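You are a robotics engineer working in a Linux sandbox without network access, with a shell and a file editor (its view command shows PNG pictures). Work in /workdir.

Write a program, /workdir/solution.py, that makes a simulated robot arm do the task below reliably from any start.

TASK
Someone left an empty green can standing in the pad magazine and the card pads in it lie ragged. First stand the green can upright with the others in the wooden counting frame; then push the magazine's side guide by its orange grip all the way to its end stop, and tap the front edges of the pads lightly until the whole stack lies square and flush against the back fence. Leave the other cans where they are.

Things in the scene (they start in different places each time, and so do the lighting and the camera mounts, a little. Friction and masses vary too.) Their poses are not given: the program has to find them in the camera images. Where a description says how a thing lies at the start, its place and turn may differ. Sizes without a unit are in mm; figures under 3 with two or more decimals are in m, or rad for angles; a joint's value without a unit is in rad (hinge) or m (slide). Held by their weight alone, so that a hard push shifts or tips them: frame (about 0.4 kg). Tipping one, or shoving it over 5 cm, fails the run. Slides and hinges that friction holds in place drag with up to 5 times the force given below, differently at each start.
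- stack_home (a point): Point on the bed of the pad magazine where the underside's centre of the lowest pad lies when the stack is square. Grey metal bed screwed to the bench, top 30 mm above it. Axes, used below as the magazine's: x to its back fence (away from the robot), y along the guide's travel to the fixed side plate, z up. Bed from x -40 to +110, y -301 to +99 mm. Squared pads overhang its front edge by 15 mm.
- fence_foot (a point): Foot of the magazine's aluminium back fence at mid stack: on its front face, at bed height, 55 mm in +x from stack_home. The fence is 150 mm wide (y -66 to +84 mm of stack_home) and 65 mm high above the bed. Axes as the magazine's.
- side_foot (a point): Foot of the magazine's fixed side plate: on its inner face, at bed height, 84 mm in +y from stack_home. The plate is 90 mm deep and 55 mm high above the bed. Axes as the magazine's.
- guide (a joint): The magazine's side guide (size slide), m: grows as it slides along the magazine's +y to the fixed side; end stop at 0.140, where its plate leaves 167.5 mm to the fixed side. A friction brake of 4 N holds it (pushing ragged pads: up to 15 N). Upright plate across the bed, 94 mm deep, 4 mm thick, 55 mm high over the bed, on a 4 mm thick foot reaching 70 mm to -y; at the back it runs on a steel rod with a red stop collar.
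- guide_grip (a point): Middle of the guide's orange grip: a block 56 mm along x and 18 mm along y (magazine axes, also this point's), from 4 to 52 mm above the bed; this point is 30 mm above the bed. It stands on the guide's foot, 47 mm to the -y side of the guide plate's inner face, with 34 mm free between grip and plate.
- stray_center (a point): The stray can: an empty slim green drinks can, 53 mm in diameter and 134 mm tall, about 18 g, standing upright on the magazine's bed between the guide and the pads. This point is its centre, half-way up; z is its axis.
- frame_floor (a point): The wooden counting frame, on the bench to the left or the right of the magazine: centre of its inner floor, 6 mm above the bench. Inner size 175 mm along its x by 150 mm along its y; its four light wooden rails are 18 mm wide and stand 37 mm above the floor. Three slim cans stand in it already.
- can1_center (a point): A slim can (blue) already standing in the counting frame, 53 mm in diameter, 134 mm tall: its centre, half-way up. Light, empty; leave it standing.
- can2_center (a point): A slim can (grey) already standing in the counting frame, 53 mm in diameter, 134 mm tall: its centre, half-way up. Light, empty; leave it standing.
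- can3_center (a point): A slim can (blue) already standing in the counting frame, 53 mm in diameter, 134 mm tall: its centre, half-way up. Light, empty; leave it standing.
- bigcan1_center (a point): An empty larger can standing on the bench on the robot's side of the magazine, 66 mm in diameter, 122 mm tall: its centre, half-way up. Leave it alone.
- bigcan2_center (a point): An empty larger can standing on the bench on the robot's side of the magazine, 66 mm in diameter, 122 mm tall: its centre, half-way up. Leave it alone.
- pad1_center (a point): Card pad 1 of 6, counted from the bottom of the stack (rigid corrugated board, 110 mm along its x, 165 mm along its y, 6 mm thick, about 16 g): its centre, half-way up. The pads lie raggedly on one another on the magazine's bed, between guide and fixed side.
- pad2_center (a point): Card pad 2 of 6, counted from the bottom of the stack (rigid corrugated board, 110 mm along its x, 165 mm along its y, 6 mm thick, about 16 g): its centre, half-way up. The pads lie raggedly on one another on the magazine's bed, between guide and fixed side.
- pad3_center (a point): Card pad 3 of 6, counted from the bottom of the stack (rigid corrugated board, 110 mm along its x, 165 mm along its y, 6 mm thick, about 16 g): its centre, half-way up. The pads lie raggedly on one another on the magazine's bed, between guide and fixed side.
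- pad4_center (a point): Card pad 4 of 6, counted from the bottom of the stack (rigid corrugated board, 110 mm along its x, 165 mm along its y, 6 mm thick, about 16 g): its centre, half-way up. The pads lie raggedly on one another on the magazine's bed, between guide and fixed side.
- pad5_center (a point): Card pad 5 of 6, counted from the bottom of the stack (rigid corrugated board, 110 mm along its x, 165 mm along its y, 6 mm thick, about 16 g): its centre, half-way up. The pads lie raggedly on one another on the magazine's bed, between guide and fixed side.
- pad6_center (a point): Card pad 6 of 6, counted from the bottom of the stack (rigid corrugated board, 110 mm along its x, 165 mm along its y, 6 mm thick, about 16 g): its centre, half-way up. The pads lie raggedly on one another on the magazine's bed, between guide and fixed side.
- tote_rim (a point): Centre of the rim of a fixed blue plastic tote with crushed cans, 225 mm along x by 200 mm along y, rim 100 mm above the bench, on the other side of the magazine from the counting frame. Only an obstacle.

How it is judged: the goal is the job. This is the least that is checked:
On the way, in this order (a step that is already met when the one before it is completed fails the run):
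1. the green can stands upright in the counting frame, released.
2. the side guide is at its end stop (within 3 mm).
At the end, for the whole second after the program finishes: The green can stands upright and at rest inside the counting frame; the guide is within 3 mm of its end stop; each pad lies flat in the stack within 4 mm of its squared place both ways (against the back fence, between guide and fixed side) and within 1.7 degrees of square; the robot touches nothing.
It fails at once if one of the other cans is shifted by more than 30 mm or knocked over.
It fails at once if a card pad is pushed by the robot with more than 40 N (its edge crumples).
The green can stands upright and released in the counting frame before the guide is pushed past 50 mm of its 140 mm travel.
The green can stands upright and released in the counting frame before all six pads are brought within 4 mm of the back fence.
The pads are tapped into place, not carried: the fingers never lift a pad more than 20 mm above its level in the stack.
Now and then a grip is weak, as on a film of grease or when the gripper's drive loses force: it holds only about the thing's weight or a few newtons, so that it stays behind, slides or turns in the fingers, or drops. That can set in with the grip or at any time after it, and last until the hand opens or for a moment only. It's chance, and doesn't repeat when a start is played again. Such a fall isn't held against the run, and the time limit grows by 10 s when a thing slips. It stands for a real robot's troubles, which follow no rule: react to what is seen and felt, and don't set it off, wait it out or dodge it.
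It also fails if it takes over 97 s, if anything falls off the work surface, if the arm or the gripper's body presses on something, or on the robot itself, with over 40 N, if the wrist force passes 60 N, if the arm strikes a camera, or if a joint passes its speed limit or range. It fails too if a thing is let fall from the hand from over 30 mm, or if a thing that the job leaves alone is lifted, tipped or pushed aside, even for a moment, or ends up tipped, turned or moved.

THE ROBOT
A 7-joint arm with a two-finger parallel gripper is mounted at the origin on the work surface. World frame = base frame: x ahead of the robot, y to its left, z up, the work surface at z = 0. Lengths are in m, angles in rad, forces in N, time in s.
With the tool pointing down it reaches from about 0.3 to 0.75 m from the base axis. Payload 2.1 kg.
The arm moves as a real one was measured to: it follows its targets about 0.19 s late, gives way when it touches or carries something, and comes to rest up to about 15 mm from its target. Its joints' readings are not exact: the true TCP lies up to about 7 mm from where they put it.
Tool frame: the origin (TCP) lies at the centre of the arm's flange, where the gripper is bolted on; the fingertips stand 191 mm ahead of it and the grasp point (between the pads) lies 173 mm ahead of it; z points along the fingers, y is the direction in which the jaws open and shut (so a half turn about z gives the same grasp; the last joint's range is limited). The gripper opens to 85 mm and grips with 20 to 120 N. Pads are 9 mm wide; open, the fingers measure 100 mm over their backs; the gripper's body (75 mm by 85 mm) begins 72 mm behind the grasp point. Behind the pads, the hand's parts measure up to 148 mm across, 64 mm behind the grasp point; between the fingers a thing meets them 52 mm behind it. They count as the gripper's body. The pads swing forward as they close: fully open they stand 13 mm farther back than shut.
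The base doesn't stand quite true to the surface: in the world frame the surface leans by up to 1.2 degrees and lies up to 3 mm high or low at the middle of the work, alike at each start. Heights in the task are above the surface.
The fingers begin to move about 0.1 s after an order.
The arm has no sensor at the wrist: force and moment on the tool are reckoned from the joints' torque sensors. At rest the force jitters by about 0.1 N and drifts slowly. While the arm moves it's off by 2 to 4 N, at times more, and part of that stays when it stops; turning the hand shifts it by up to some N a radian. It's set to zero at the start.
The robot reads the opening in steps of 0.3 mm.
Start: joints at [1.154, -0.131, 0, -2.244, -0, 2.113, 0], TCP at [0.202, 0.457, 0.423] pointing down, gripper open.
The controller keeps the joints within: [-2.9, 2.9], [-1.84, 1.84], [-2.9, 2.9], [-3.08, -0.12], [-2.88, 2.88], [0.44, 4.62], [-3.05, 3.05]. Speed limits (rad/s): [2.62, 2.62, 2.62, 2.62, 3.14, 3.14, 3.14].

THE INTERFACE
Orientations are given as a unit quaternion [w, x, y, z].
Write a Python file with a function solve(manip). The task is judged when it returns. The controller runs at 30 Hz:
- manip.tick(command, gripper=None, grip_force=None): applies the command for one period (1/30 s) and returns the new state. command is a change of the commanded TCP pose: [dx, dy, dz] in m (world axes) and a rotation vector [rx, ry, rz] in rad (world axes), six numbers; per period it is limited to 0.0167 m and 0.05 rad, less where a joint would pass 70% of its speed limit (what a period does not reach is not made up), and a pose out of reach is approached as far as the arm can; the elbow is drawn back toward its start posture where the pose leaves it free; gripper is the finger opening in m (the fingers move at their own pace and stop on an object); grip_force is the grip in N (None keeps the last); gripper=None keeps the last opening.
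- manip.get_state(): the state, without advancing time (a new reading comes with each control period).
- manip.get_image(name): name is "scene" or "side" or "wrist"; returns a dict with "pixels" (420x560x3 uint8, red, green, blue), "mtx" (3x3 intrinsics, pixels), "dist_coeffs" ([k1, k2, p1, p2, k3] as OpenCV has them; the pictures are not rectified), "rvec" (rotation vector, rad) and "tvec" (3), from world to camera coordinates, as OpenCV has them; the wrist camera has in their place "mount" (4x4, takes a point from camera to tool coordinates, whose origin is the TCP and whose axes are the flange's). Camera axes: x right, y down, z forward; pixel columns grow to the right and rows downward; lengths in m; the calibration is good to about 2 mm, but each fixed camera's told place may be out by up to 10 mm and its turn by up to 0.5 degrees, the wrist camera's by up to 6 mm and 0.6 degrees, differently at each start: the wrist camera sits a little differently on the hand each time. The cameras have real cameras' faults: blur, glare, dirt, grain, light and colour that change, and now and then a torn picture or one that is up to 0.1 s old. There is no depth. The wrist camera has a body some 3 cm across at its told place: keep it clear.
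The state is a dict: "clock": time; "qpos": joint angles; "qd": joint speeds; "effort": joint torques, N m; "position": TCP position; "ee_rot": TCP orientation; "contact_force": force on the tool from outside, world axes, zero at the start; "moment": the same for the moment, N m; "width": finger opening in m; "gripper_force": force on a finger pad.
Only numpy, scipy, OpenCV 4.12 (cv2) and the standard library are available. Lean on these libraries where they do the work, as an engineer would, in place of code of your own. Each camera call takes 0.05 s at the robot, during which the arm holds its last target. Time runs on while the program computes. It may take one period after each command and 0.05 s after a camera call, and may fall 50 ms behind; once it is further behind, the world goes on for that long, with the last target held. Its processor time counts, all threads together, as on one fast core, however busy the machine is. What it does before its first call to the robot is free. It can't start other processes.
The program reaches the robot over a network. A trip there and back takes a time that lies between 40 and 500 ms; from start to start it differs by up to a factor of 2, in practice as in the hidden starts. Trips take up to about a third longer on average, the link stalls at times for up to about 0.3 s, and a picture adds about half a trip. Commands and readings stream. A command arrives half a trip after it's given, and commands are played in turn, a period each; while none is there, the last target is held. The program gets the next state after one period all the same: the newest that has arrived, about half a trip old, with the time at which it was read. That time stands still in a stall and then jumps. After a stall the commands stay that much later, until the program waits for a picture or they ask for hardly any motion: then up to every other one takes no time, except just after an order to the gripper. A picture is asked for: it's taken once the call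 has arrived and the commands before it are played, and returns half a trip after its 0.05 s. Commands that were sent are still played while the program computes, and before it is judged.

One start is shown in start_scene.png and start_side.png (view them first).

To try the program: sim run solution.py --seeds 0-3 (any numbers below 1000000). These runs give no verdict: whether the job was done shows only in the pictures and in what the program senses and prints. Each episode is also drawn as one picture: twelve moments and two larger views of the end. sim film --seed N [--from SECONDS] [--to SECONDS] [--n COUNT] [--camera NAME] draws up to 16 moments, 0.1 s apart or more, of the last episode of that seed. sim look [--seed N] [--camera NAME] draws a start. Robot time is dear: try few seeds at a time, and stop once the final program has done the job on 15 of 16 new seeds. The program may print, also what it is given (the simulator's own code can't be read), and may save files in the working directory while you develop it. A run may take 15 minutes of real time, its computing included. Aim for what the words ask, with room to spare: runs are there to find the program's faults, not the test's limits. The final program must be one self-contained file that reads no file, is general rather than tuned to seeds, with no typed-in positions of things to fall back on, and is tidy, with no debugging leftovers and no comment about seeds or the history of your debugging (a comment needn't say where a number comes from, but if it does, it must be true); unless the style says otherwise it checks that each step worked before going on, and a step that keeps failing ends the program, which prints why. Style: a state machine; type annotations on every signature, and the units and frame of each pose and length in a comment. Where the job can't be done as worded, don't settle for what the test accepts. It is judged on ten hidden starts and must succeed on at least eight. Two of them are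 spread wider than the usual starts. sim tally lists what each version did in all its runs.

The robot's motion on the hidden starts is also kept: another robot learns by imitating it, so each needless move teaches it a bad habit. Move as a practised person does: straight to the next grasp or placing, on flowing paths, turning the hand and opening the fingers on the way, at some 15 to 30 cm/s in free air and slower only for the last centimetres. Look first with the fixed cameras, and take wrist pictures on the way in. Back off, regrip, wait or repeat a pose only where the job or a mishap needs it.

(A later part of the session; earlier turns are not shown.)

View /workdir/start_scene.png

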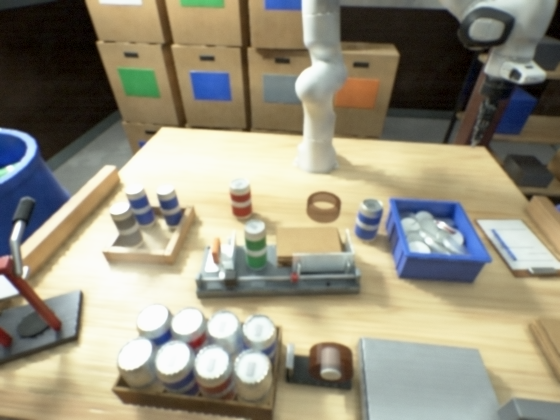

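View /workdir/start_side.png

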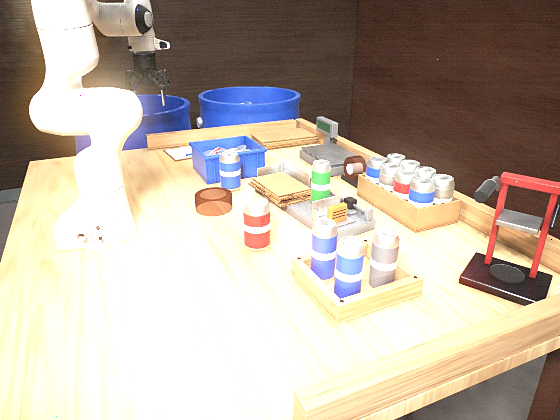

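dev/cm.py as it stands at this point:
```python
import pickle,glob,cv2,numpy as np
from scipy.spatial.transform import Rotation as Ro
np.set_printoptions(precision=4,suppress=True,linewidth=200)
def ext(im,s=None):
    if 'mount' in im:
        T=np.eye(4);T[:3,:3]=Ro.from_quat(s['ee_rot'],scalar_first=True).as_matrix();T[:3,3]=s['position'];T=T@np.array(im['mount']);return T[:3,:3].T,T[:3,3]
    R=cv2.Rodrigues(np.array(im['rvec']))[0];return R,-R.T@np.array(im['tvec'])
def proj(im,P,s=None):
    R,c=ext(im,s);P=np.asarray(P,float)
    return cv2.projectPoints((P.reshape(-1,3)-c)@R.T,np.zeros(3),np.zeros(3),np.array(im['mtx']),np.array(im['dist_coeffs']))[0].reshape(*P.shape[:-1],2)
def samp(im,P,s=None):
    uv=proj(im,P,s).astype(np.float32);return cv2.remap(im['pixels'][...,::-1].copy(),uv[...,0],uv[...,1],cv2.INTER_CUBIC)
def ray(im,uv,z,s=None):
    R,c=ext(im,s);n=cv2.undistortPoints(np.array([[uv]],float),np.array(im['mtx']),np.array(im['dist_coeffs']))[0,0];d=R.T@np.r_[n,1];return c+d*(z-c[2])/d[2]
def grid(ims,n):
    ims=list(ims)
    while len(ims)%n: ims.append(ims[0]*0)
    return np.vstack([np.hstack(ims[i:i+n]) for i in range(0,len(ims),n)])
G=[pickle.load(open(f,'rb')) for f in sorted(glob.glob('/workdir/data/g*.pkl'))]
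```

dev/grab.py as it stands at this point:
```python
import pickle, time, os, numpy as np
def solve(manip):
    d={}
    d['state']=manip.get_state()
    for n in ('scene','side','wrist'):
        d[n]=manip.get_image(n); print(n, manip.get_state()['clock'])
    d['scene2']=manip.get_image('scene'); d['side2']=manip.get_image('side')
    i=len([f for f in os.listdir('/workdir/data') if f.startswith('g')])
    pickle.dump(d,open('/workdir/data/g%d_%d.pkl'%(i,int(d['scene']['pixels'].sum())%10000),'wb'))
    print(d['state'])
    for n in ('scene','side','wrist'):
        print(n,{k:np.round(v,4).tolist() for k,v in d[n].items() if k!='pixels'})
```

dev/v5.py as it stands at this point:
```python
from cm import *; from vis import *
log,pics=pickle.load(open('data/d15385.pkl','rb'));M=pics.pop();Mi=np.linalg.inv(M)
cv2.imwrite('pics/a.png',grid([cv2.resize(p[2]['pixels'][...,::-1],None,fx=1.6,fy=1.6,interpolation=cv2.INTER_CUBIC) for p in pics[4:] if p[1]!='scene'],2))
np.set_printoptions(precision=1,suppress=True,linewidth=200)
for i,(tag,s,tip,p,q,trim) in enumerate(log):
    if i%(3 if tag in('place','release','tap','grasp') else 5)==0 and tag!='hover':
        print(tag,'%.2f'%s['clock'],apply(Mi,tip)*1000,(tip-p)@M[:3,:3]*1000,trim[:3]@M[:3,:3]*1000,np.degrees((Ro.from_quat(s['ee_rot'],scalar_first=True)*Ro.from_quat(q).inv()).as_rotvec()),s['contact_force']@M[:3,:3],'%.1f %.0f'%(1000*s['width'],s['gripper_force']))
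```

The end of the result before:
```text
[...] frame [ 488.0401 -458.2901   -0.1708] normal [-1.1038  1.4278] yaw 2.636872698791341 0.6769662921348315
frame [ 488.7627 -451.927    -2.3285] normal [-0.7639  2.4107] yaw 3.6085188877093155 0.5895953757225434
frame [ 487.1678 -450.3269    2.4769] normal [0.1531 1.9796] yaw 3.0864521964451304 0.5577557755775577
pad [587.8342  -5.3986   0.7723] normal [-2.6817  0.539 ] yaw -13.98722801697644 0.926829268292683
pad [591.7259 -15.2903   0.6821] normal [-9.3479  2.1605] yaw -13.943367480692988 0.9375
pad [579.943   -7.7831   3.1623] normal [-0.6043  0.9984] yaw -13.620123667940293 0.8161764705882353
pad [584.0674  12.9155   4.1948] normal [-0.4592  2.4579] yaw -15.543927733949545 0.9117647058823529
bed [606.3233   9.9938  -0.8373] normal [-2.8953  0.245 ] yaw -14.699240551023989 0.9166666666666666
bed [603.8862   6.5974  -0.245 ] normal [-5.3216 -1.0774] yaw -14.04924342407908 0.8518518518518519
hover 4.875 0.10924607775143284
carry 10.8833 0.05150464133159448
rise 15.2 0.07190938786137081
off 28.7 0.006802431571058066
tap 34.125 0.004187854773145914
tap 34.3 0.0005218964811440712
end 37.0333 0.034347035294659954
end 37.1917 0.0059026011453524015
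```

```bash
cd /workdir; cat > solution.py <<'E'
"""Stand the green can in the counting frame, close the pad magazine's side guide, square the pads.

Units are m, rad, N and s. Tables of model edges and patches are in mm, as marked.
Frames:
  world     the robot's base: x ahead, y to its left, z up.
  tool      origin at the flange, z along the fingers, y across the jaws.
  magazine  origin on the bench under stack_home, x to the back fence, y along the guide's travel.
  frame     origin on the bench under the counting frame's centre, x along its longer side.
  can       origin at the centre of its foot, z along its axis.
A "placement" is a 4x4 matrix from one of these frames to another (to the world unless it says otherwise).
A "hand pose" is six numbers in the world: the point between the open fingertips (m), then the
rotation vector (rad) that turns the hand from pointing straight down with tool x along world x.
"""
from __future__ import annotations

import itertools
from collections import Counter, deque
from dataclasses import dataclass
from enum import Enum, auto
from typing import Any, Callable, Sequence

import cv2
import numpy as np
from scipy.optimize import least_squares
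from scipy.spatial.transform import Rotation

Array = np.ndarray
Picture = dict[str, Any]
Feature = Callable[[Array], Array]
Patch = tuple[Feature, float, float, float, float, float, float]  # feature, weight, then z, x0, x1, y0, y1 in mm

MM = 1e-3
PERIOD = 1 / 30  # s
UP = np.array([0.0, 0.0, 1.0])  # world
DOWN = Rotation.from_euler("x", np.pi)  # tool to world, hand pointing straight down

# The hand (m, tool frame).
TIP = 0.178  # z of the open fingertips
SHUT_TIP = 0.191  # z of the shut fingertips
FINGER = 0.0075  # thickness of a finger in y, and half its width in x above its narrow tip
OPEN = 0.085

# The things (m; heights are above the bench).
CAN_RADIUS, CAN_HEIGHT, LID_RADIUS = 0.0265, 0.134, 0.022
BED_HEIGHT, FLOOR_HEIGHT = 0.030, 0.006
FRAME_HALF = np.array([0.0875, 0.075])  # inner half size in frame x and y
GRIP_BACK = -0.2795  # magazine y of the grip's outer face with the guide fully open
TRAVEL = 0.140  # of the guide
STACK_FRONT = -0.055  # magazine x of the squared pads' front edge

# How the job is done (m; heights are those of the hand pose above the bench).
GRASP_HEIGHT = 0.090  # above the can's foot
CARRY_HEIGHT = 0.255  # the carried can clears the standing ones
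PUSH_HEIGHT = 0.075  # the shut fingers overlap the top 20 mm of the grip
TAP_HEIGHT = 0.014  # the fingers' straight sides span all six pads
FAST, NEAR = 0.28, 0.15  # m/s, in free air and beside things
GRIP_FORCE, PUSH_LIMIT, TAP_FORCE = 30.0, 36.0, 5.0  # N
TRIES = 3  # of each step


class Abort(Exception):
    """The job cannot go on; the message says why."""


# ------------------------------------------------------------------ geometry

def placement(position: Sequence[float], turn: Sequence[float] = (0, 0, 0)) -> Array:
    """A placement from a position (m) and a rotation vector (rad)."""
    matrix = np.eye(4)
    matrix[:3, :3], matrix[:3, 3] = Rotation.from_rotvec(turn).as_matrix(), position
    return matrix


def nudged(place: Array, change: Array) -> Array:
    """A placement moved by x, y, z (m) and yaw (rad) in its own axes."""
    return place @ placement(change[:3], (0, 0, change[3]))


def apply(place: Array, points: Array | Sequence[float]) -> Array:
    """Points (m) taken through a placement."""
    return np.asarray(points) @ place[:3, :3].T + place[:3, 3]


def within(place: Array, points: Array) -> Array:
    """World points (m) in the placed frame."""
    return (points - place[:3, 3]) @ place[:3, :3]


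def yaw_of(place: Array) -> float:
    """Heading (rad, world) of a placement's x axis."""
    return float(np.arctan2(place[1, 0], place[0, 0]))


def unit(vectors: Array) -> Array:
    """Vectors scaled to length one."""
    return vectors / (np.linalg.norm(vectors, axis=-1, keepdims=True) + 1e-9)


def hand(point: Array, yaw: float) -> Array:
    """The hand pose pointing down at a point (m, world), turned by yaw (rad)."""
    return np.r_[point, 0.0, 0.0, yaw]


def grid(centre: Sequence[float], half_x: float, half_y: float, step: float) -> Array:
    """A level grid of points round a centre (m, in the centre's frame), shaped rows x columns x 3."""
    x, y = np.meshgrid(np.arange(-half_x, half_x + 1e-9, step), np.arange(-half_y, half_y + 1e-9, step), indexing="ij")
    return np.stack([x, y, np.zeros_like(x)], -1) + centre


def edges(*lines: Sequence[Sequence[float]], spacing: float = 4.0) -> Array:
    """Polylines (mm) cut into short directed pieces (m, same frame), shaped pieces x 2 x 3."""
    pieces = []
    for line in lines:
        for start, end in itertools.pairwise(np.array(line, float)):
            points = np.linspace(start, end, max(2, int(np.linalg.norm(end - start) / spacing) + 1))
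            pieces.append(np.stack([points[:-1], points[1:]], 1))
    return np.concatenate(pieces) * MM


def rectangle(half_x: float, half_y: float, z: float) -> Array:
    """Edge pieces (m) of a level rectangle round the origin, given in mm."""
    return edges([(sx * half_x, sy * half_y, z) for sx, sy in ((-1, -1), (1, -1), (1, 1), (-1, 1), (-1, -1))])


def arc(radius: float, z: float, middle: float = 0.0, half: float = np.pi, count: int = 36) -> Array:
    """Edge pieces (m) of an arc round the z axis, reaching `half` (rad) to both sides of `middle` (rad)."""
    angles = middle + np.linspace(-half, half, count + 1)
    points = np.c_[radius * np.cos(angles), radius * np.sin(angles), np.full(count + 1, z)]
    return np.stack([points[:-1], points[1:]], 1)


# ------------------------------------------------------------------ pictures
# Colours are log RGB, so that the features below hardly depend on how bright the light is.

def green(c: Array) -> Array:
    return c[..., 1] - np.maximum(c[..., 0], c[..., 2])


def blue(c: Array) -> Array:
    return c[..., 2] - np.maximum(c[..., 0], c[..., 1])


def red(c: Array) -> Array:
    return c[..., 0] - np.maximum(c[..., 1], c[..., 2])


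def warm(c: Array) -> Array:
    """High on wood and card, low on grey metal."""
    return c[..., 0] - c[..., 2]


def bright(c: Array) -> Array:
    return (c[..., 0] + c[..., 1] + c[..., 2]) / 3


def contrast(step: Array) -> Array:
    """Size of a colour step, whichever way it goes."""
    return np.hypot(bright(step), 1.5 * warm(step))


def step_x(c: Array) -> Array:
    """Strength of edges that cross x in a top view."""
    return np.minimum(contrast(cv2.Sobel(c, -1, 0, 1, scale=0.25)), 0.3)


def step_y(c: Array) -> Array:
    """Strength of edges that cross y in a top view."""
    return np.minimum(contrast(cv2.Sobel(c, -1, 1, 0, scale=0.25)), 0.3)


class View:
    """An undistorted picture and the placement of the camera that took it."""

    def __init__(self, picture: Picture, camera: Array) -> None:
        self.camera = camera
        self.mtx = np.array(picture["mtx"], float)
        self.size = picture["pixels"].shape[1::-1]
        maps = cv2.initUndistortRectifyMap(self.mtx, np.array(picture["dist_coeffs"], float), None, self.mtx,
                                           self.size, cv2.CV_32FC1)
        rgb = cv2.remap(picture["pixels"].astype(np.float32), *maps, cv2.INTER_LINEAR, borderMode=cv2.BORDER_REPLICATE)
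        self.colours = np.log(cv2.GaussianBlur(rgb, (0, 0), 0.8) + 0.08 * float(rgb.mean()) + 2.0)
        self.clear = np.zeros(self.size[::-1], np.uint8)  # 1 where the scene can be seen
        self.clear[8:-8, 8:-8] = 1

    def project(self, points: Array) -> Array:
        """Pixels of points (m, world)."""
        local = within(self.camera, points)
        return local[..., :2] / np.maximum(local[..., 2:], MM) * np.diag(self.mtx)[:2] + self.mtx[:2, 2]

    def at(self, pixels: Array) -> Array:
        """Colours at pixels."""
        where = pixels.reshape(-1, pixels.shape[-2], 2).astype(np.float32)
        found = cv2.remap(self.colours, where, None, cv2.INTER_LINEAR, borderMode=cv2.BORDER_REPLICATE)
        return found.reshape(*pixels.shape[:-1], 3)

    def sees(self, pixels: Array) -> Array:
        """Whether pixels lie in the picture and are not hidden."""
        index = np.clip(pixels, 0, np.array(self.size) - 1).astype(int)
        return self.clear[index[..., 1], index[..., 0]] > 0

    def hide(self, points: Array) -> None:
        """Mark as hidden what lies behind the hull of points (m, world)."""
        cv2.fillConvexPoly(self.clear, cv2.convexHull(self.project(points).reshape(-1, 2).astype(np.int32)), 0)

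    def top_view(self, corner: Array, step: float, shape: tuple[int, int]) -> Array:
        """Colours on a placement's xy plane: rows along its x, columns along its y, `step` (m) apart."""
        local = np.linalg.inv(self.camera) @ corner
        homography = self.mtx @ np.column_stack([local[:3, 1] * step, local[:3, 0] * step, local[:3, 3]])
        return cv2.warpPerspective(self.colours, homography, shape[::-1], borderMode=cv2.BORDER_REPLICATE,
                                   flags=cv2.INTER_LINEAR | cv2.WARP_INVERSE_MAP)

    def across(self, pieces: Array) -> tuple[Array, Array]:
        """Middle pixels of edge pieces (m, world) and their normals, to the right of their direction."""
        ends = self.project(pieces)
        along = unit(ends[..., 1, :] - ends[..., 0, :])
        return ends.mean(-2), np.stack([-along[..., 1], along[..., 0]], -1)

    def edge_score(self, pieces: Array, response: Feature) -> Array:
        """Mean response of the colour step across edge pieces (m, world)."""
        middle, normal = self.across(pieces)
        steps = response(self.at(middle + 1.5 * normal) - self.at(middle - 1.5 * normal))
        return (np.clip(steps, -0.3, 0.3) * self.sees(middle)).mean(-1)


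def scan(view: View, patches: list[Patch], guess: Array, reach: float, turn: float, step: float) -> tuple[Array, float]:
    """The placement within `reach` (m) and `turn` (rad) of a guess that suits the patches best, and its score."""
    count = int(reach / step)
    boxes = np.round(np.array([patch[3:] for patch in patches]) * MM / step).astype(int)
    low = boxes[:, [0, 2]].min(0) - count - 1
    shape = tuple(boxes[:, [1, 3]].max(0) + count + 2 - low)
    best, best_score, span = guess, -np.inf, 2 * count + 1
    for yaw in np.arange(-turn, turn + 1e-6, 10 * step):
        turned = nudged(guess, np.array([0, 0, 0, yaw]))
        planes = {z: view.top_view(turned @ placement((*(low * step), z * MM)), step, shape)
                  for z in {patch[2] for patch in patches}}
        sums = {(feature, z): cv2.integral(feature(planes[z])) for feature, z in {(p[0], p[2]) for p in patches}}
        total = np.zeros((span, span))
        for (feature, weight, z, *_), box in zip(patches, boxes):
            r0, r1, c0, c1 = box - low[[0, 0, 1, 1]] - count + [0, 1, 0, 1]
            rows = sums[feature, z][r1:r1 + span] - sums[feature, z][r0:r0 + span]
            total += weight * (rows[:, c1:c1 + span] - rows[:, c0:c0 + span]) / ((r1 - r0) * (c1 - c0))
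        if total.max() > best_score:
            row, column = np.unravel_index(total.argmax(), total.shape)
            best, best_score = turned @ placement(((row - count) * step, (column - count) * step, 0)), total.max()
    return best, float(best_score)


def fit_edges(view: View, model: Callable[[Array], Array], start: Sequence[float], spread: Sequence[float],
              response: Feature, reaches: Sequence[int]) -> tuple[Array, float]:
    """Fit a model's edge pieces (m, world) to the picture, searching `reaches` pixels to their sides in turn.

    `spread` is how far each parameter is expected to lie from `start`.
    Returns the parameters and the share of the visible pieces that lie on an edge.
    """
    values = np.array(start, float)
    for reach in reaches:
        middle, normal = view.across(model(values))
        offsets = np.arange(-reach - 1, reach + 1.01, 0.5)
        profile = np.exp(view.at(middle[:, None] + offsets[:, None] * normal[:, None]))
        strength = response((profile[:, 2:] - profile[:, :-2]) / profile.mean(1, keepdims=True))
        before, here, after, offsets = strength[:, :-2], strength[:, 1:-1], strength[:, 2:], offsets[2:-2]
        peaks = here * (here >= before) * (here > after)
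        pick = np.arange(len(middle)), (peaks * np.exp(-0.5 * (offsets / reach) ** 2)).argmax(1)
        bend = np.maximum(2 * here[pick] - before[pick] - after[pick], 1e-6)
        found = middle + normal * (offsets[pick[1]] + np.clip(0.25 * (after - before)[pick] / bend, -0.5, 0.5))[:, None]
        seen = view.sees(middle)
        weight = np.clip((peaks[pick] - 0.015) / 0.05, 0, 1) * seen

        def miss(trial: Array) -> Array:
            return ((view.project(model(trial)).mean(1) - found) * normal).sum(1)

        values = least_squares(lambda trial: np.r_[weight * miss(trial), 0.5 * (trial - start) / spread], values,
                               x_scale=spread, loss="cauchy", f_scale=0.2 * reach + 0.2, max_nfev=8).x
    return values, float(((np.abs(miss(values)) < 1.2) & (weight > 0.3)).sum() / max(seen.sum(), 1))


# ------------------------------------------------------------------ finding things

def calibrate_wrist(picture: Picture) -> Array | None:
    """The wrist camera's placement in the tool frame, from the outline of the open fingers."""
    told = np.array(picture["mount"], float)
    view = View(picture, told)
    half = edges([(-19.5, 17.05, 83.6), (-19.5, 28.3, 96.7)],  # mm, tool: a link's inner edge
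                 [(4.5, 42.65, 138), (4.5, 42.65, 178), (-4.5, 42.65, 178)], spacing=1.5)  # and a pad's face
    outline = np.concatenate([half, (half * [1, -1, 1])[:, ::-1]])
    shifts = np.mgrid[-7:7.1:0.7, -7:7.1:0.7, -6:6.1:1.5].reshape(3, -1).T * MM
    shift = shifts[view.edge_score(outline[::2] - shifts[:, None, None], bright).argmax()]

    def mount(values: Array) -> Array:
        return placement(values[:3]) @ told @ placement((0, 0, 0), values[3:])

    values, share = fit_edges(view, lambda v: apply(told @ np.linalg.inv(mount(v)), outline), np.r_[shift, 0, 0, 0],
                              [0.004] * 3 + [0.003] * 3, bright, (3, 2))
    return mount(values) if share > 0.7 else None


def can_colours(view: View, feet: Array, axes: Array, heights: Sequence[float]) -> Array:
    """Colours at `heights` (m, can frame) on the visible side of cans with these feet (m) and axes (world)."""
    side = unit(np.cross(axes, view.camera[:3, 3] - feet))
    front = np.cross(side, axes)
    rims = [feet + CAN_RADIUS * (np.cos(angle) * front + np.sin(angle) * side) for angle in (-0.7, 0.0, 0.7)]
    return np.array([np.mean([view.at(view.project(rim + height * axes)) for rim in rims], 0) for height in heights])


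def green_can_score(view: View, feet: Array, axes: Array = UP) -> Array:
    """How well the green label, its white band and the bare neck show for feet (m) and axes (world)."""
    heights = (0.022, 0.048, 0.0675, 0.086, 0.102, 0.122)
    foot, low, band, high, top, neck = green(can_colours(view, feet, axes, heights))
    return 2 * np.minimum(high, top) + 0.5 * (foot + low) - band - neck


def any_can_score(view: View, feet: Array) -> Array:
    """How well a standing slim can of any colour shows at feet (m, world): a white band on a darker label."""
    low, band, high, top, neck = can_colours(view, feet, UP, (0.048, 0.0675, 0.086, 0.102, 0.124))
    label = np.maximum(bright(high), bright(top))
    banded = np.minimum(bright(band) - label, bright(band) - bright(low) + 0.08)
    not_wood = np.minimum(np.median(warm(high)) - np.maximum(warm(high), warm(top)), 0.2)
    return (np.clip(banded, -0.1, 0.25) + 0.5 * np.clip(bright(neck) - label, -0.1, 0.25) + 0.7 * not_wood
            - 0.5 * np.abs(high - top).max(-1) - np.maximum(np.maximum(blue(band), blue(neck)), 0))


def fit_can(view: View, place: Callable[[Array], Array], start: Sequence[float],
            spread: Sequence[float]) -> tuple[Array, float]:
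    """Fit the green can's lid and label edges; `place` gives its placement from the parameters."""
    eye = within(place(np.array(start)), view.camera[:3, 3])
    facing = np.arctan2(eye[1], eye[0])
    label = [arc(CAN_RADIUS, z, facing, 0.9, 10)[:, ::way] for z, way in ((0.111, 1), (0.076, -1), (0.059, 1), (0.013, -1))]
    pieces = np.concatenate([*label, arc(LID_RADIUS, CAN_HEIGHT)])
    on_label = np.arange(len(pieces))[:, None] < sum(map(len, label))
    values, share = fit_edges(view, lambda v: apply(place(v), pieces), start, spread,
                              lambda step: np.where(on_label, 2 * green(step), contrast(step)), (6, 3, 2))
    return place(values), share


def find_standing_can(view: View, guess: Array, reach: float) -> Array | None:
    """The green can's foot (m, world) in a wrist view, if it stands within `reach` (m) of a guess."""
    feet = grid(guess, reach, reach, 0.002)
    score = green_can_score(view, feet) + 2 * view.edge_score(feet[:, :, None, None] + arc(LID_RADIUS, CAN_HEIGHT, count=16), contrast)
    foot = feet.reshape(-1, 3)[score.argmax()]
    can, share = fit_can(view, lambda v: placement(foot + v), (0, 0, 0), (0.005, 0.005, 0.001))
    print("  standing", score.max(), share, can[:3, 3] - foot)  # DEV
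    return can[:3, 3] if share > 0.4 and green_can_score(view, foot[None])[0] > 0.1 else None


def find_held_can(view: View, tool: Array) -> Array | None:
    """The placement of the can between the fingers of a hand at `tool` (world); it may have slid or swung."""
    upright = tool @ placement((0, 0, TIP), (np.pi, 0, 0))
    trials = np.mgrid[-12:13:2, -4:41:2, -300:301:30].reshape(3, -1).T * MM  # x (m), slide (m), swing (rad)
    axes = np.c_[np.sin(trials[:, 2]), np.zeros(len(trials)), np.cos(trials[:, 2])]
    feet = trials[:, :1] * [1, 0, 0] - (GRASP_HEIGHT + trials[:, 1:2]) * axes
    score = green_can_score(view, apply(upright, feet), axes @ upright[:3, :3].T) - 0.5 * np.abs(trials[:, 2])

    def place(values: Array) -> Array:
        return upright @ placement((values[0], values[3], 0), (0, values[2], 0)) @ placement(-(GRASP_HEIGHT + values[1]) * UP)

    can, share = fit_can(view, place, np.r_[trials[score.argmax()], 0], (0.005, 0.005, 0.05, 0.001))
    print("  held", score.max(), share, trials[score.argmax()], within(upright, can[:3, 3]), can[:3, 2])  # DEV
    return can if score.max() > 0.1 and share > 0.4 else None


MAGAZINE_PATCHES: list[Patch] = [  # magazine frame: grey bed on wood, orange grip, red collar
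    (warm, -1.0, 30, -38, -28, -215, -125), (warm, 1.0, 30, -56, -44, -295, -125),
    (warm, -1.0, 30, 100, 108, -295, 0), (warm, 1.0, 0, 113, 122, -295, 0), (warm, 0.5, 30, -30, 100, -320, -308),
    (step_x, 2.0, 30, -40, -40, -215, -125), (red, 1.0, 82, -22, 28, -276, -264), (red, 1.0, 52, 84, 92, -70, -62)]
BED_BACK_PATCHES: list[Patch] = [(warm, -1.0, 5, 110, 110, -295, 95), (step_x, 2.0, 0, 110, 110, -295, 95)]
BED_EDGES = edges([(-40, -120, 30), (-40, -215, 30)], [(-40, -301, 30), (75, -301, 30)], [(110, -290, 30), (110, -60, 30)])


def frame_patches(eye: Array) -> list[Patch]:
    """The counting frame's rails as a camera at `eye` (m from the frame's centre, world axes) sees them."""
    patches: list[Patch] = []
    for s in (-1, 1):
        patches += [(step_x, w, 43, s * x, s * x, -75, 75) for x, w in ((87.5, 1.0), (96.5, -0.7), (105.5, 1.0))]
        patches += [(step_y, w, 43, -87, 87, s * y, s * y) for y, w in ((75, 1.0), (84, -0.7), (93, 1.0))]
        patches += [(warm, 0.15, 43, s * 96 - 4, s * 96 + 4, -90, 90), (warm, 0.15, 43, -100, 100, s * 84 - 4, s * 84 + 4)]
        if s * eye[0] > 0.15:
            patches += [(step_x, w, z, s * 105.5, s * 105.5, -90, 90) for z, w in ((0, 1.5), (21, -1.0))]
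        if s * eye[1] > 0.15:
            patches += [(step_y, 1.5, 0, -100, 100, s * 93, s * 93), (step_y, 1.0, 6, -20, 80, -s * 75, -s * 75)]
    return patches


@dataclass
class Layout:
    """Where things are (world)."""
    can: Array  # m, foot of the standing green can
    magazine: Array  # placement
    frame: Array  # placement
    spot: Array  # m, free place on the frame's floor


def survey(scene: View, side: View) -> Layout | None:
    """Find everything to some 20 mm in the fixed cameras' views."""
    feet = grid((0.55, 0.0, BED_HEIGHT), 0.27, 0.45, 0.005)  # all the arm can reach ahead of it
    in_scene, in_side = green_can_score(scene, feet), cv2.dilate(green_can_score(side, feet), np.ones((7, 7)))
    best = (in_scene / max(in_scene.max(), 0.1) + in_side / max(in_side.max(), 0.1)).argmax()
    can = feet.reshape(-1, 3)[best]
    guess = placement((can[0], can[1] + 0.165, 0))  # the can stands between the guide and the pads
    magazine, magazine_score = scan(scene, MAGAZINE_PATCHES + BED_BACK_PATCHES, guess, 0.09, 0.6, 0.003)

    middle = apply(magazine, (0, -0.1, FLOOR_HEIGHT))
    flanks = [grid(middle + (-0.08, y, 0), 0.22, 0.22, 0.004) for y in (-0.42, 0.42)]
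    feet = min(flanks, key=lambda f: (blue(scene.at(scene.project(f + 0.06 * UP))) > 0.1).mean())  # not the tote's
    cans = np.maximum(any_can_score(scene, feet) + cv2.dilate(any_can_score(side, feet), np.ones((5, 5))), 0) ** 2
    crowd = feet.reshape(-1, 3)[cv2.blur(cans, (31, 31), borderType=cv2.BORDER_CONSTANT).argmax()] * [1, 1, 0]
    frame, frame_score = scan(scene, frame_patches(scene.camera[:3, 3] - crowd), placement(crowd), 0.09, 0.6, 0.003)
    corners = apply(frame, [(x, y, FLOOR_HEIGHT) for x in (-0.045, 0.045) for y in (-0.035, 0.035)])
    taken = [cans[np.linalg.norm(feet - corner, axis=-1) < 0.04].sum() for corner in corners]
    print("  survey", in_scene.flat[best], magazine_score, frame_score, np.round(taken, 1), magazine[:2, 3], np.degrees(yaw_of(magazine)), frame[:2, 3], np.degrees(yaw_of(frame)), within(magazine, can))  # DEV
    if in_scene.flat[best] < 0.1 or magazine_score < 0.8 or frame_score < 1.0:
        return None
    return Layout(can, magazine, frame, corners[np.argmin(taken)])


def find_magazine(view: View, guess: Array) -> Array | None:
    """The magazine's placement from a wrist view over the open guide."""
    rough, score = scan(view, MAGAZINE_PATCHES, guess, 0.035, 0.12, 0.002)
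    values, share = fit_edges(view, lambda v: apply(nudged(rough, v), BED_EDGES), np.zeros(4),
                              (0.005, 0.005, 0.003, 0.03), warm, (7, 3, 2))
    print("  magazine", score, share, values, nudged(rough, values)[:3, 3] - guess[:3, 3])  # DEV
    return nudged(rough, values) if share > 0.45 else None


def find_free_spot(view: View, guess: Array) -> tuple[Array, Array] | None:
    """The frame's placement and the roomiest place on its floor (m, world), from a wrist view."""
    rough, score = scan(view, frame_patches(np.zeros(3)), guess, 0.035, 0.16, 0.002)
    rails = np.concatenate([rectangle(87.5, 75, 43), rectangle(105.5, 93, 43)])
    values, share = fit_edges(view, lambda v: apply(nudged(rough, v), rails), np.zeros(4),
                              (0.005, 0.005, 0.003, 0.03), contrast, (4, 3, 2))
    frame = nudged(rough, values)
    local = grid((0, 0, FLOOR_HEIGHT), *(FRAME_HALF - CAN_RADIUS + 0.004), 0.002).reshape(-1, 3)
    feet = apply(frame, local)
    lids = view.edge_score(feet[:, None, None] + arc(LID_RADIUS, CAN_HEIGHT, count=24), contrast)
    inside = view.project(feet[:, None] + arc(0.014, CAN_HEIGHT, count=8)[:, 0])
    lids -= 0.3 * np.where(view.sees(inside), warm(view.at(inside)), 1.0).mean(-1)
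    room = (FRAME_HALF - np.abs(local[:, :2])).min(1) - CAN_RADIUS
    for _ in range(3):
        apart = np.linalg.norm(local - local[lids.argmax()], axis=1) - 2 * CAN_RADIUS
        print("    lid", lids.max(), local[lids.argmax()])  # DEV
        room, lids = np.minimum(room, apart - 0.005), np.where(apart < -0.004, -np.inf, lids)
    print("  frame", score, share, values, frame[:3, 3] - guess[:3, 3], np.degrees(yaw_of(frame) - yaw_of(guess)), room.max(), local[room.argmax()], lids.max())  # DEV
    return (frame, feet[room.argmax()]) if share > 0.35 and room.max() > 0.006 else None


@dataclass
class Stack:
    """The closed magazine as the wrist camera sees it."""
    magazine: Array  # placement
    guide_short: float  # m that the guide lacks to its end stop
    top_pad: Array  # its offset from square: x, y (m) and yaw (rad), magazine frame


def find_stack(view: View, guess: Array) -> Stack | None:
    """Measure the magazine, its guide and the top pad in a wrist view from over the stack."""
    pad = rectangle(55, 82.5, 66)
    sides: list[Patch] = [(step_y, 1.0, 66, -45, 30, y, y) for y in (-82.5, 82.5)]
    ends: list[Patch] = [(step_x, 1.0, 66, x, x, -70, 70) for x in (-55, 55)]
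    rough, score = scan(view, sides + ends + [(warm, 0.5, 66, 44, 52, -50, 50), (warm, -0.5, 66, 57, 60, -50, 50)],
                        guess @ placement((-0.015, 0, 0)), 0.025, 0.06, 0.001)
    fixed = edges([(-40, -160, 30), (-40, -240, 30)], [(55, -60, 95), (55, 80, 95)], [(59, -60, 95), (59, 80, 95)],
                  [(-35, 84.4, 85), (50, 84.4, 85)], [(-35, 87.6, 85), (50, 87.6, 85)])
    guide = edges([(-35, -83.9, 85), (50, -83.9, 85)], [(-35, -87.1, 85), (50, -87.1, 85)])
    offset = np.linalg.inv(guess) @ rough

    def model(values: Array) -> Array:
        top = apply(placement((*values[5:7], 0), (0, 0, values[7])), pad)
        return apply(nudged(guess, values) @ placement((0, 0, 0), (*values[8:], 0)), np.concatenate([fixed, guide - [0, values[4], 0], top]))

    values, share = fit_edges(view, model, (0, offset[1, 3], 0, 0, 0, offset[0, 3], 0, yaw_of(offset), 0, 0),
                              (0.005, 0.003, 0.004, 0.02, 0.003, 0.005, 0.002, 0.02, 0.005, 0.005), contrast, (9, 5, 3, 2))
    print("  stack", score, share, offset[:3, 3], values)  # DEV
    view.drawn = model(values)  # DEV
    return Stack(nudged(guess, values), values[4], values[5:8]) if share > 0.5 else None


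# ------------------------------------------------------------------ the arm

@dataclass
class Leg:
    """A straight piece of a path."""
    goal: Array  # hand pose
    speed: float  # m/s
    opening: float | None = None  # m, ordered once the hand is on this leg


class Arm:
    """Leads the hand along smooth paths and trims out the arm's sag and friction."""

    LAG = 0.17  # s, by which the hand trails its targets
    BLEND = 15  # periods over which corners, starts and stops are rounded
    TURN_SPEED = 1.2  # rad/s
    LEVER = np.array([1, 1, 1, 0.2, 0.2, 0.2])  # m per unit of each part of a hand pose

    def __init__(self, manip: Any) -> None:
        self.manip = manip
        self.read(manip.get_state())
        self.goal = self.pose.copy()  # hand pose that is wanted now
        self.sent = self.pose.copy()  # hand pose that was last commanded
        self.trim = np.zeros(6)  # added to the goal to make the hand reach it
        self.pull = np.zeros(6)  # the smoothed error, added too
        self.expected = deque([self.goal] * 8, 8)  # where the hand should have been of late
        self.opening, self.grip_force = OPEN, GRIP_FORCE  # m, N
        self.mount = np.eye(4)  # wrist camera's placement in the tool frame

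    def read(self, state: dict[str, Any]) -> None:
        """Take in a state: the tool's placement, the hand pose and the force on it (N, world)."""
        turn = Rotation.from_quat(state["ee_rot"], scalar_first=True)
        self.state = state
        self.tool = placement(state["position"], turn.as_rotvec())
        self.pose = np.r_[apply(self.tool, (0, 0, TIP)), (turn * DOWN.inv()).as_rotvec()]
        self.force = np.array(state["contact_force"])

    def tick(self, goal: Array, soft: Array | None = None, steer: bool = True) -> None:
        """Aim at a hand pose for one period; errors along the direction `soft` (world) are left alone."""
        self.expected.append(self.expected[-1] + (goal - self.expected[-1]) * PERIOD / self.LAG)
        if steer:
            errors = (np.array(self.expected) - self.pose) * self.LEVER
            if soft is not None:
                errors[:, :3] -= np.outer(errors[:, :3] @ soft, soft)
            error = np.clip(errors[np.linalg.norm(errors, axis=1).argmin()], -0.008, 0.008)
            speed = np.linalg.norm((goal - self.expected[-1]) * self.LEVER) / self.LAG
            self.trim = np.clip(self.trim + 2.8 * PERIOD * error / (1 + (speed / 0.12) ** 2), -0.025, 0.025)
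            self.pull += 0.3 * (0.7 * error - self.pull)
        target = goal + (self.trim + self.pull) / self.LEVER
        old, new = Rotation.from_rotvec(self.sent[3:]), Rotation.from_rotvec(target[3:])
        shift = target[:3] - self.sent[:3] + TIP * (new.apply(UP) - old.apply(UP))
        self.goal, self.sent = goal, target
        self.read(self.manip.tick(np.r_[shift, (new * old.inv()).as_rotvec()], self.opening, self.grip_force))

    def move(self, *legs: Leg, soft: Array | None = None, stop: Callable[[], bool] | None = None) -> bool:
        """Follow the legs in one flowing motion; False if `stop` cut it short."""
        poses = np.array([self.goal] + [leg.goal for leg in legs])
        times = np.cumsum([0] + [max(np.linalg.norm(d[:3]) / leg.speed, np.linalg.norm(d[3:]) / self.TURN_SPEED, MM)
                                 for d, leg in zip(np.diff(poses, axis=0), legs)])
        window = np.hanning(self.BLEND) / np.hanning(self.BLEND).sum()
        clock = np.arange((3 - self.BLEND) * PERIOD, times[-1] + (self.BLEND - 1) * PERIOD, PERIOD)
        path = np.column_stack([np.convolve(np.interp(clock, times, part), window, "valid") for part in poses.T])
        for index, goal in enumerate(path):
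            for leg, begin in zip(legs, times):
                if leg.opening is not None and (index - self.BLEND / 2) * PERIOD >= begin:
                    self.opening = leg.opening
            self.tick(goal, soft)
            if stop is not None and stop():
                return False
        return True

    def wait(self, until: Callable[[], bool], limit: float, soft: Array | None = None, steer: bool = True) -> bool:
        """Keep the goal until a condition holds, for at most `limit` (s)."""
        for _ in range(round(limit / PERIOD)):
            if until():
                return True
            self.tick(self.goal, soft, steer)
        return until()

    def press(self, direction: Array, speed: Callable[[], float], done: Callable[[], bool], reach: float) -> bool:
        """Advance along a direction (world) at `speed` (m/s) until done; False after `reach` (m) without it."""
        travelled = pace = 0.0
        while not done():
            if travelled > reach:
                return False
            pace += np.clip(speed() - pace, -0.015, 0.015)
            travelled += pace * PERIOD
            self.tick(self.goal + np.r_[direction * pace * PERIOD, 0, 0, 0], direction)
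        return True

    def fixed_view(self, name: str) -> View:
        """What a fixed camera sees."""
        picture = self.manip.get_image(name)
        return View(picture, np.linalg.inv(placement(np.ravel(picture["tvec"]), np.ravel(picture["rvec"]))))

    def wrist_view(self, calm: float = 0.05) -> View:
        """What the wrist camera sees past the hand, once no joint is faster than `calm` (rad/s)."""
        self.wait(lambda: np.abs(self.state["qd"]).max() < calm, 1.0, steer=False)
        picture = self.manip.get_image("wrist")
        self.read(self.manip.get_state())
        self.expected.extend([self.goal] * 8)
        view = View(picture, self.tool @ self.mount)
        jaw = self.state["width"] / 2 / MM
        for s in (-1, 1):  # mm, tool: the fingers, their links and the body
            view.hide(apply(self.tool, np.array([(-6, s * (jaw - 2), 184), (-6, s * (jaw + 10), 184), (6, s * (jaw - 2), 184),
                                                 (6, s * (jaw - 2), 125), (-16, s * (jaw + 24), 118)]) * MM))
            view.hide(apply(self.tool, np.array([(-16, s * (jaw - 4), 120), (-16, s * 100, 120), (0, s * 100, 80), (0, 0, 80)]) * MM))
        view.hide(apply(self.tool, np.array([(x, y, 80) for x in (-24, 0) for y in (-60, 60)]) * MM))
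        return view


# ------------------------------------------------------------------ the job

class State(Enum):
    SURVEY = auto()
    GRASP_CAN = auto()
    CARRY_CAN = auto()
    PLACE_CAN = auto()
    RECOVER_CAN = auto()
    PUSH_GUIDE = auto()
    INSPECT_STACK = auto()
    TAP_PADS = auto()
    DONE = auto()


class Job:
    """The state machine: each state does one step, checks it, and names the next state."""

    def __init__(self, manip: Any) -> None:
        self.arm = Arm(manip)
        self.layout: Layout
        self.held = np.eye(4)  # placement of the carried can in the tool frame
        self.tap_height = TAP_HEIGHT
        self.tapped = False

    def run(self) -> None:
        """Step through the states until the job is done."""
        steps = {State.SURVEY: self.survey, State.GRASP_CAN: self.grasp_can, State.CARRY_CAN: self.carry_can,
                 State.PLACE_CAN: self.place_can, State.RECOVER_CAN: self.recover_can,
                 State.PUSH_GUIDE: self.push_guide, State.INSPECT_STACK: self.inspect_stack,
                 State.TAP_PADS: self.tap_pads}
        state, visits = State.SURVEY, Counter()
        while state is not State.DONE:
            visits[state] += 1
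            if visits[state] > TRIES and state is not State.INSPECT_STACK:
                raise Abort(f"{state.name} has not worked in {TRIES} tries")
            print(f"{self.arm.state['clock']:5.1f} s  {state.name}")
            state = steps[state]()

    def look(self, find: Callable[[View], Any], calm: float = 0.05) -> Any:
        """The result of `find` on a wrist view, with fresh pictures while it finds nothing."""
        for _ in range(TRIES):
            found = find(self.arm.wrist_view(calm))
            if found is not None:
                return found
        return None

    def at_magazine(self, x: float, y: float, z: float) -> Array:
        """The hand pose at a point (m, magazine frame), square to the magazine."""
        return hand(apply(self.layout.magazine, (x, y, z)), yaw_of(self.layout.magazine))

    def hand_in_magazine(self) -> Array:
        """Where the hand is (m, magazine frame)."""
        return within(self.layout.magazine, self.arm.pose[:3])

    def placing_yaw(self) -> float:
        """Yaw (rad, world) that puts the fingers beside the free spot, clear of the neighbouring cans."""
        x, y, _ = within(self.layout.frame, self.layout.spot)
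        return yaw_of(self.layout.frame) + np.pi / 4 * np.sign(x * y)

    def can_lost(self) -> bool:
        """Whether the fingers have closed past the can's body."""
        return self.arm.state["width"] < 2 * CAN_RADIUS - 0.012

    def survey(self) -> State:
        """Look at the bench with the fixed cameras, and at the fingers with the wrist camera."""
        arm = self.arm
        layout = survey(arm.fixed_view("scene"), arm.fixed_view("side"))
        mount = calibrate_wrist(arm.manip.get_image("wrist"))
        if layout is None or mount is None:
            return State.SURVEY
        self.layout, arm.mount = layout, mount
        return State.GRASP_CAN

    def grasp_can(self) -> State:
        """Look at the can from just above it, then take it by its upper half."""
        arm, layout = self.arm, self.layout

        def find(view: View) -> tuple[Array, Array] | None:
            magazine = find_magazine(view, layout.magazine)
            if magazine is None:
                return None
            can = find_standing_can(view, np.r_[layout.can[:2], magazine[2, 3] + BED_HEIGHT], 0.035)
            return None if can is None else (magazine, can)

        yaw = yaw_of(layout.magazine)
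        arm.move(Leg(hand(layout.can + 0.19 * UP, yaw), FAST, OPEN))
        found = self.look(find)
        if found is None:
            raise Abort("the wrist camera does not find the green can in the magazine")
        layout.magazine, layout.can = found
        arm.move(Leg(hand(layout.can + 0.16 * UP, yaw), NEAR), Leg(hand(layout.can + GRASP_HEIGHT * UP, yaw), NEAR))
        return State.CARRY_CAN if self.close_on_can() else State.RECOVER_CAN

    def close_on_can(self) -> bool:
        """Shut the fingers once the hand has arrived; True if they hold the can."""
        arm = self.arm
        arm.wait(lambda: np.linalg.norm(arm.pose[:3] - arm.goal[:3]) < 0.004, 1.0)
        arm.opening, arm.grip_force = 0.0, GRIP_FORCE
        arm.wait(lambda: arm.state["gripper_force"] > 0.5 * GRIP_FORCE or self.can_lost(), 1.2)
        return abs(arm.state["width"] - 2 * CAN_RADIUS) < 0.005

    def carry_can(self) -> State:
        """Carry the can over the frame, and look at the frame and at how the can hangs."""
        arm, layout = self.arm, self.layout
        lifted = np.r_[arm.goal[:2], CARRY_HEIGHT, arm.goal[3:]]
        over = hand(np.r_[layout.spot[:2], CARRY_HEIGHT], self.placing_yaw())
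        if not arm.move(Leg(lifted, 0.2), Leg(over, FAST), stop=self.can_lost):
            return State.RECOVER_CAN

        def find(view: View) -> tuple[Array, Array, Array] | None:
            can = find_held_can(view, arm.tool)
            if can is None:
                return None
            view.hide(apply(can, np.concatenate([arc(CAN_RADIUS + 0.002, z) for z in (0, CAN_HEIGHT)])))
            free = find_free_spot(view, layout.frame)
            return None if free is None else (np.linalg.inv(arm.tool) @ can, *free)

        found = self.look(find)
        if self.can_lost():
            return State.RECOVER_CAN
        if found is None:
            raise Abort("the wrist camera does not find a free place in the counting frame")
        self.held, layout.frame, layout.spot = found
        return State.PLACE_CAN

    def place_can(self) -> State:
        """Lower the can until it touches the frame's floor, let go, and see that it stands."""
        arm, layout = self.arm, self.layout
        yaw = self.placing_yaw()
        foot = DOWN.apply(self.held[:3, 3] - TIP * UP)  # m from the hand to the can's foot, at yaw 0
        down = layout.spot - Rotation.from_euler("z", yaw).apply(foot)
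        if not arm.move(Leg(hand(down + 0.145 * UP, yaw), NEAR), Leg(hand(down + 0.008 * UP, yaw), NEAR), stop=self.can_lost):
            return State.RECOVER_CAN
        forces = deque([arm.force[2]], 12)

        def landed() -> bool:
            forces.append(arm.force[2])
            return arm.pose[2] < down[2] + 0.007 and arm.force[2] > np.median(forces) + 2.0 or arm.pose[2] < down[2] - 0.004

        touched = arm.press(-UP, lambda: 0.035, landed, 0.035)
        print("  landed", touched, arm.pose[:3] - down)  # DEV
        arm.opening = OPEN
        arm.move(Leg(hand(np.r_[down[:2], arm.pose[2]], yaw), NEAR), soft=UP, stop=lambda: arm.state["width"] > 0.07)
        arm.move(Leg(hand(layout.spot + 0.175 * UP, yaw), NEAR))
        foot = self.look(lambda view: find_standing_can(view, layout.spot, 0.025), calm=0.3)
        if foot is None:
            return State.RECOVER_CAN
        print("  stands at", within(layout.frame, foot))  # DEV
        return State.PUSH_GUIDE

    def recover_can(self) -> State:
        raise Abort("the can is lost")

    def push_guide(self) -> State:
        """Push the grip with the shut fingers until the guide stands against its stop."""
        arm = self.arm
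        along = self.layout.magazine[:3, 1]
        behind = GRIP_BACK - FINGER - 0.014
        arm.grip_force = 60.0
        arm.move(Leg(self.at_magazine(0.005, behind, 0.18), FAST, 0.0), Leg(self.at_magazine(0.005, behind, PUSH_HEIGHT), NEAR))
        unloaded = arm.force @ along
        recent: deque[tuple[float, float]] = deque(maxlen=16)  # m still to go, N of push

        def to_go() -> float:
            return GRIP_BACK + TRAVEL - FINGER - self.hand_in_magazine()[1]

        def stopped() -> bool:
            push = unloaded - arm.force @ along
            recent.append((to_go(), push))
            stalled = recent[0][0] - to_go() < 0.0015 and push > recent[0][1] + 5.0
            return push > PUSH_LIMIT or (stalled and to_go() < 0.005 and push > 15.0)

        arm.press(along, lambda: 0.10 if to_go() > 0.035 else 0.05, stopped, 0.30)
        print("  pushed", recent[0], recent[-1])  # DEV
        x, y, z = self.hand_in_magazine()
        arm.move(Leg(self.at_magazine(x, y - 0.016, z), 0.2), soft=along)
        arm.move(Leg(self.at_magazine(x, y - 0.012, 0.135), 0.2), Leg(self.at_magazine(0.0, -0.035, 0.14), 0.2, OPEN))
        return State.INSPECT_STACK

    def inspect_stack(self) -> State:
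        """Look at the guide and the pads from above, and decide what they still need."""
        stack = self.look(lambda view: find_stack(view, self.layout.magazine))
        if stack is None:
            raise Abort("the wrist camera does not find the stack of pads")
        self.layout.magazine = stack.magazine
        if self.tapped:
            return State.DONE
        return State.TAP_PADS

    def tap_pads(self) -> State:
        """Tap the pads' front edges against the fence with the sides of the open fingers."""
        arm = self.arm
        inward = self.layout.magazine[:3, 0]
        before = STACK_FRONT - 0.055
        arm.move(Leg(self.at_magazine(before, 0, 0.105), 0.2), Leg(self.at_magazine(before, 0, self.tap_height), NEAR))
        forces: deque[float] = deque(maxlen=30)

        def to_go() -> float:
            return STACK_FRONT - FINGER - self.hand_in_magazine()[0]

        def seated() -> bool:
            forces.append(arm.force @ inward)
            return np.median(forces) - forces[-1] > TAP_FORCE and len(forces) > 15

        arm.press(inward, lambda: 0.05 if to_go() > 0.02 else 0.03, seated, 0.10)
        print("  tapped", to_go(), self.hand_in_magazine(), np.degrees(arm.pose[3:5]))  # DEV
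        self.tapped = True
        x, y, z = self.hand_in_magazine()
        arm.move(Leg(self.at_magazine(x - 0.022, y, z + 0.002), NEAR), soft=inward)
        arm.move(Leg(self.at_magazine(x - 0.02, y, 0.10), 0.2), Leg(self.at_magazine(-0.01, -0.02, 0.14), 0.2))
        return State.INSPECT_STACK


def solve(manip: Any) -> None:
    """Do the job, or print why it could not be done."""
    try:
        Job(manip).run()
        print("Done: the can stands in the frame, the guide is shut and the stack is square.")
    except Abort as reason:
        print(f"Stopped: {reason}.")
E
cat > dev/wrap.py <<'E'
import sys, types, pickle, os, time
import numpy as np
np.set_printoptions(precision=4,suppress=True,linewidth=200)
def load():
    S=types.ModuleType('S'); sys.modules['S']=S; exec(compile(open('/workdir/solution.py').read(),'solution.py','exec'),S.__dict__); return S
class Proxy:
    def __init__(s,m): s.m=m; s.log=[]; s.pics=[]; s.job=None; s.tag=''
    def tick(s,c,gripper=None,grip_force=None):
        st=s.m.tick(c,gripper,grip_force); a=s.job.arm; s.log.append((s.tag,st,a.goal.copy(),a.sent.copy(),np.array(c),gripper)); return st
    def get_state(s): return s.m.get_state()
    def get_image(s,n):
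        im=s.m.get_image(n); s.pics.append((s.tag,n,im,s.m.get_state(),pickle.dumps(getattr(s.job,'layout',None).__dict__) if hasattr(s.job,'layout') else None)); return im
def run(manip,S,patch=None,P=Proxy):
    p=P(manip); init=S.Job.__init__
    def i2(j,m): init(j,m); p.job=j
    S.Job.__init__=i2
    if patch: patch(S,p)
    for st in S.State:
        n=st.name.lower()
        if hasattr(S.Job,n):
            def w(j,f=getattr(S.Job,n),n=n): p.tag=n; return f(j)
            setattr(S.Job,n,w)
    try: S.solve(p)
    finally:
        k=len([f for f in os.listdir('/workdir/data') if f.startswith('r')]); name='r%03d_%d'%(k,int(p.pics[0][2]['tvec'][0]*1e5))
        pickle.dump((p.log,p.pics,p.job.arm.mount,getattr(p.job,'layout',p).__dict__ if hasattr(p.job,'layout') else None),open('/workdir/data/%s.pkl'%name,'wb')); print('saved',name)
E
cat > dev/go.py <<'E'
exec(open('/workdir/dev/wrap.py').read())
S=load()
def solve(manip): run(manip,S)
E
cat > dev/t7.py <<'E'
from cm import *; from wrap import *; S=load()
fv=lambda p:S.View(p,np.linalg.inv(S.placement(p['tvec'],p['rvec'])))
for d in G:
    t=time.time();S.survey(fv(d['scene']),fv(d['side']));m=S.calibrate_wrist(d['wrist']);print((m-d['wrist']['mount'])[:3,3]*1000,time.time()-t)
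log,pics=pickle.load(open('data/d15385.pkl','rb'));M=pics.pop()
tool=lambda s:S.placement(s['position'],Ro.from_quat(s['ee_rot'],scalar_first=True).as_rotvec())
m=S.calibrate_wrist(pics[2][2]);V=lambda p:S.View(p[2],tool(p[3])@m)
L=S.survey(fv(pics[0][2]),fv(pics[1][2]));t=time.time()
M=S.find_magazine(V(pics[3]),L.magazine);print(S.find_standing_can(V(pics[3]),L.can,.035),time.time()-t)
v=V(pics[4]);can=S.find_held_can(v,tool(pics[4][3]));v.hide(S.apply(can, np.concatenate([S.arc(.0285, z) for z in (0, .134)])));F,sp=S.find_free_spot(v,L.frame);print(time.time()-t)
S.find_standing_can(V(pics[5]),sp,.025);print(time.time()-t);S.find_stack(V(pics[6]),M);print(time.time()-t)
E
python3 dev/t7.py
```

```text
  survey 0.82945514 2.1706974595989412 2.0070795538050428 [28.2 27.  37.5  3.8] [0.5903 0.0124] -13.750987083139739 [ 0.479  -0.4545] 3.4377467707849743 [ 0.0212 -0.1723  0.03  ]
[-1.7526  0.6159  2.0382] 0.2671844959259033
  survey 0.6204313 1.7353631967931473 2.0661715713115743 [51.4 34.6 27.8  0.3] [ 0.589  -0.0211] -12.032113697747265 [ 0.4859 -0.4921] -8.594366926962323 [ 0.0194 -0.1584  0.03  ]
[-3.2872 -1.2221 -0.4544] 0.2740921974182129
  survey 0.38651478 1.4757258767297974 1.758001145742444 [12.9 26.5 16.3  0. ] [0.5249 0.1001] 13.7509870831398 [ 0.4693 -0.4407] -1.7188733853924392 [ 0.0058 -0.1663  0.03  ]
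[-1.2065 -5.0892  1.0786] 0.25799560546875
  survey 0.87190974 1.8776876057917953 2.0939886268162886 [40.6 36.9 23.9  0.2] [0.581 0.098] 3.180554681463517e-14 [ 0.5256 -0.3855] -6.8754935415698535 [ 0.009 -0.168  0.03 ]
[ 1.4744 -1.0343  2.8693] 0.25220274925231934
  survey 0.73599434 1.8304846622216706 1.5837406504626665 [58.5  0.7 28.8  3. ] [0.4807 0.1128] -6.8754935415698535 [0.3459 0.3662] -6.8754935415698535 [-0.0072 -0.1548  0.03  ]
[ 4.4829 -0.1768 -1.0618] 0.2741048336029053
  survey 0.90710115 1.7100804242139276 1.5326963454904645 [57.  23.1 37.5  2.5] [0.5866 0.0033] -3.4377467707849108 [0.5153 0.31  ] -1.7188733853924392 [-0.0021 -0.1587  0.03  ]
[1.2403 0.0847 4.7753] 0.2547276020050049
  survey 0.804315 2.2069282114629067 2.0968980111080073 [39.5 37.  38.1  2.4] [0.6093 0.1066] -13.750987083139739 [ 0.494  -0.3977] -5.1566201561773815 [ 0.0002 -0.1663  0.03  ]
[ 2.396  -1.7745 -3.8929] 0.2645847797393799
  survey 1.1869761 2.53779432252089 1.9033692990243367 [42.6 31.9 27.3  0.3] [0.5023 0.0762] -8.594366926962323 [ 0.4107 -0.4626] 5.156620156177446 [ 0.0127 -0.1661  0.03  ]
[ 1.0305 -3.033   2.1798] 0.2779653072357178
  survey 0.82945514 2.1706974595989412 2.0070795538050428 [28.2 27.  37.5  3.8] [0.5903 0.0124] -13.750987083139739 [ 0.479  -0.4545] 3.4377467707849743 [ 0.0212 -0.1723  0.03  ]
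  magazine 1.568778638875596 0.8425925925925926 [ 0.0076 -0.0017  0.0028 -0.0405] [ 0.0157 -0.0011  0.0028]
  standing 0.910142 0.7105263157894737 [ 0.0001 -0.0016  0.0003]
[ 0.5851 -0.1566  0.0303] 0.05379199981689453
  held 0.6245250701904297 0.5394736842105263 [0.006 0.026 0.   ] [ 0.0023 -0.0002 -0.1138] [0.0178 0.0555 0.9983]
    lid 0.26866424 [-0.051  -0.0425  0.006 ]
    lid 0.2560416 [-0.049   0.0415  0.006 ]
    lid 0.2510184 [ 0.025  -0.0405  0.006 ]
  frame 1.2404393529994555 0.6476868327402135 [0.0003 0.0004 0.0005 0.0161] [0.0101 0.0028 0.0005] -0.22552348796652213 0.016215901261117948 [0.043  0.0315 0.006 ] 0.041002348
0.13115620613098145
  standing 0.6918547 0.5526315789473685 [ 0.0001 -0.0006  0.0016]
0.1458883285522461
  stack 1.2795428568925842 0.8205980066445183 [-0.022  -0.0029  0.    ] [-0.0008 -0.004   0.0014 -0.0104 -0.0006 -0.0206  0.0002  0.004  -0.0274 -0.0213]
0.21239995956420898
```

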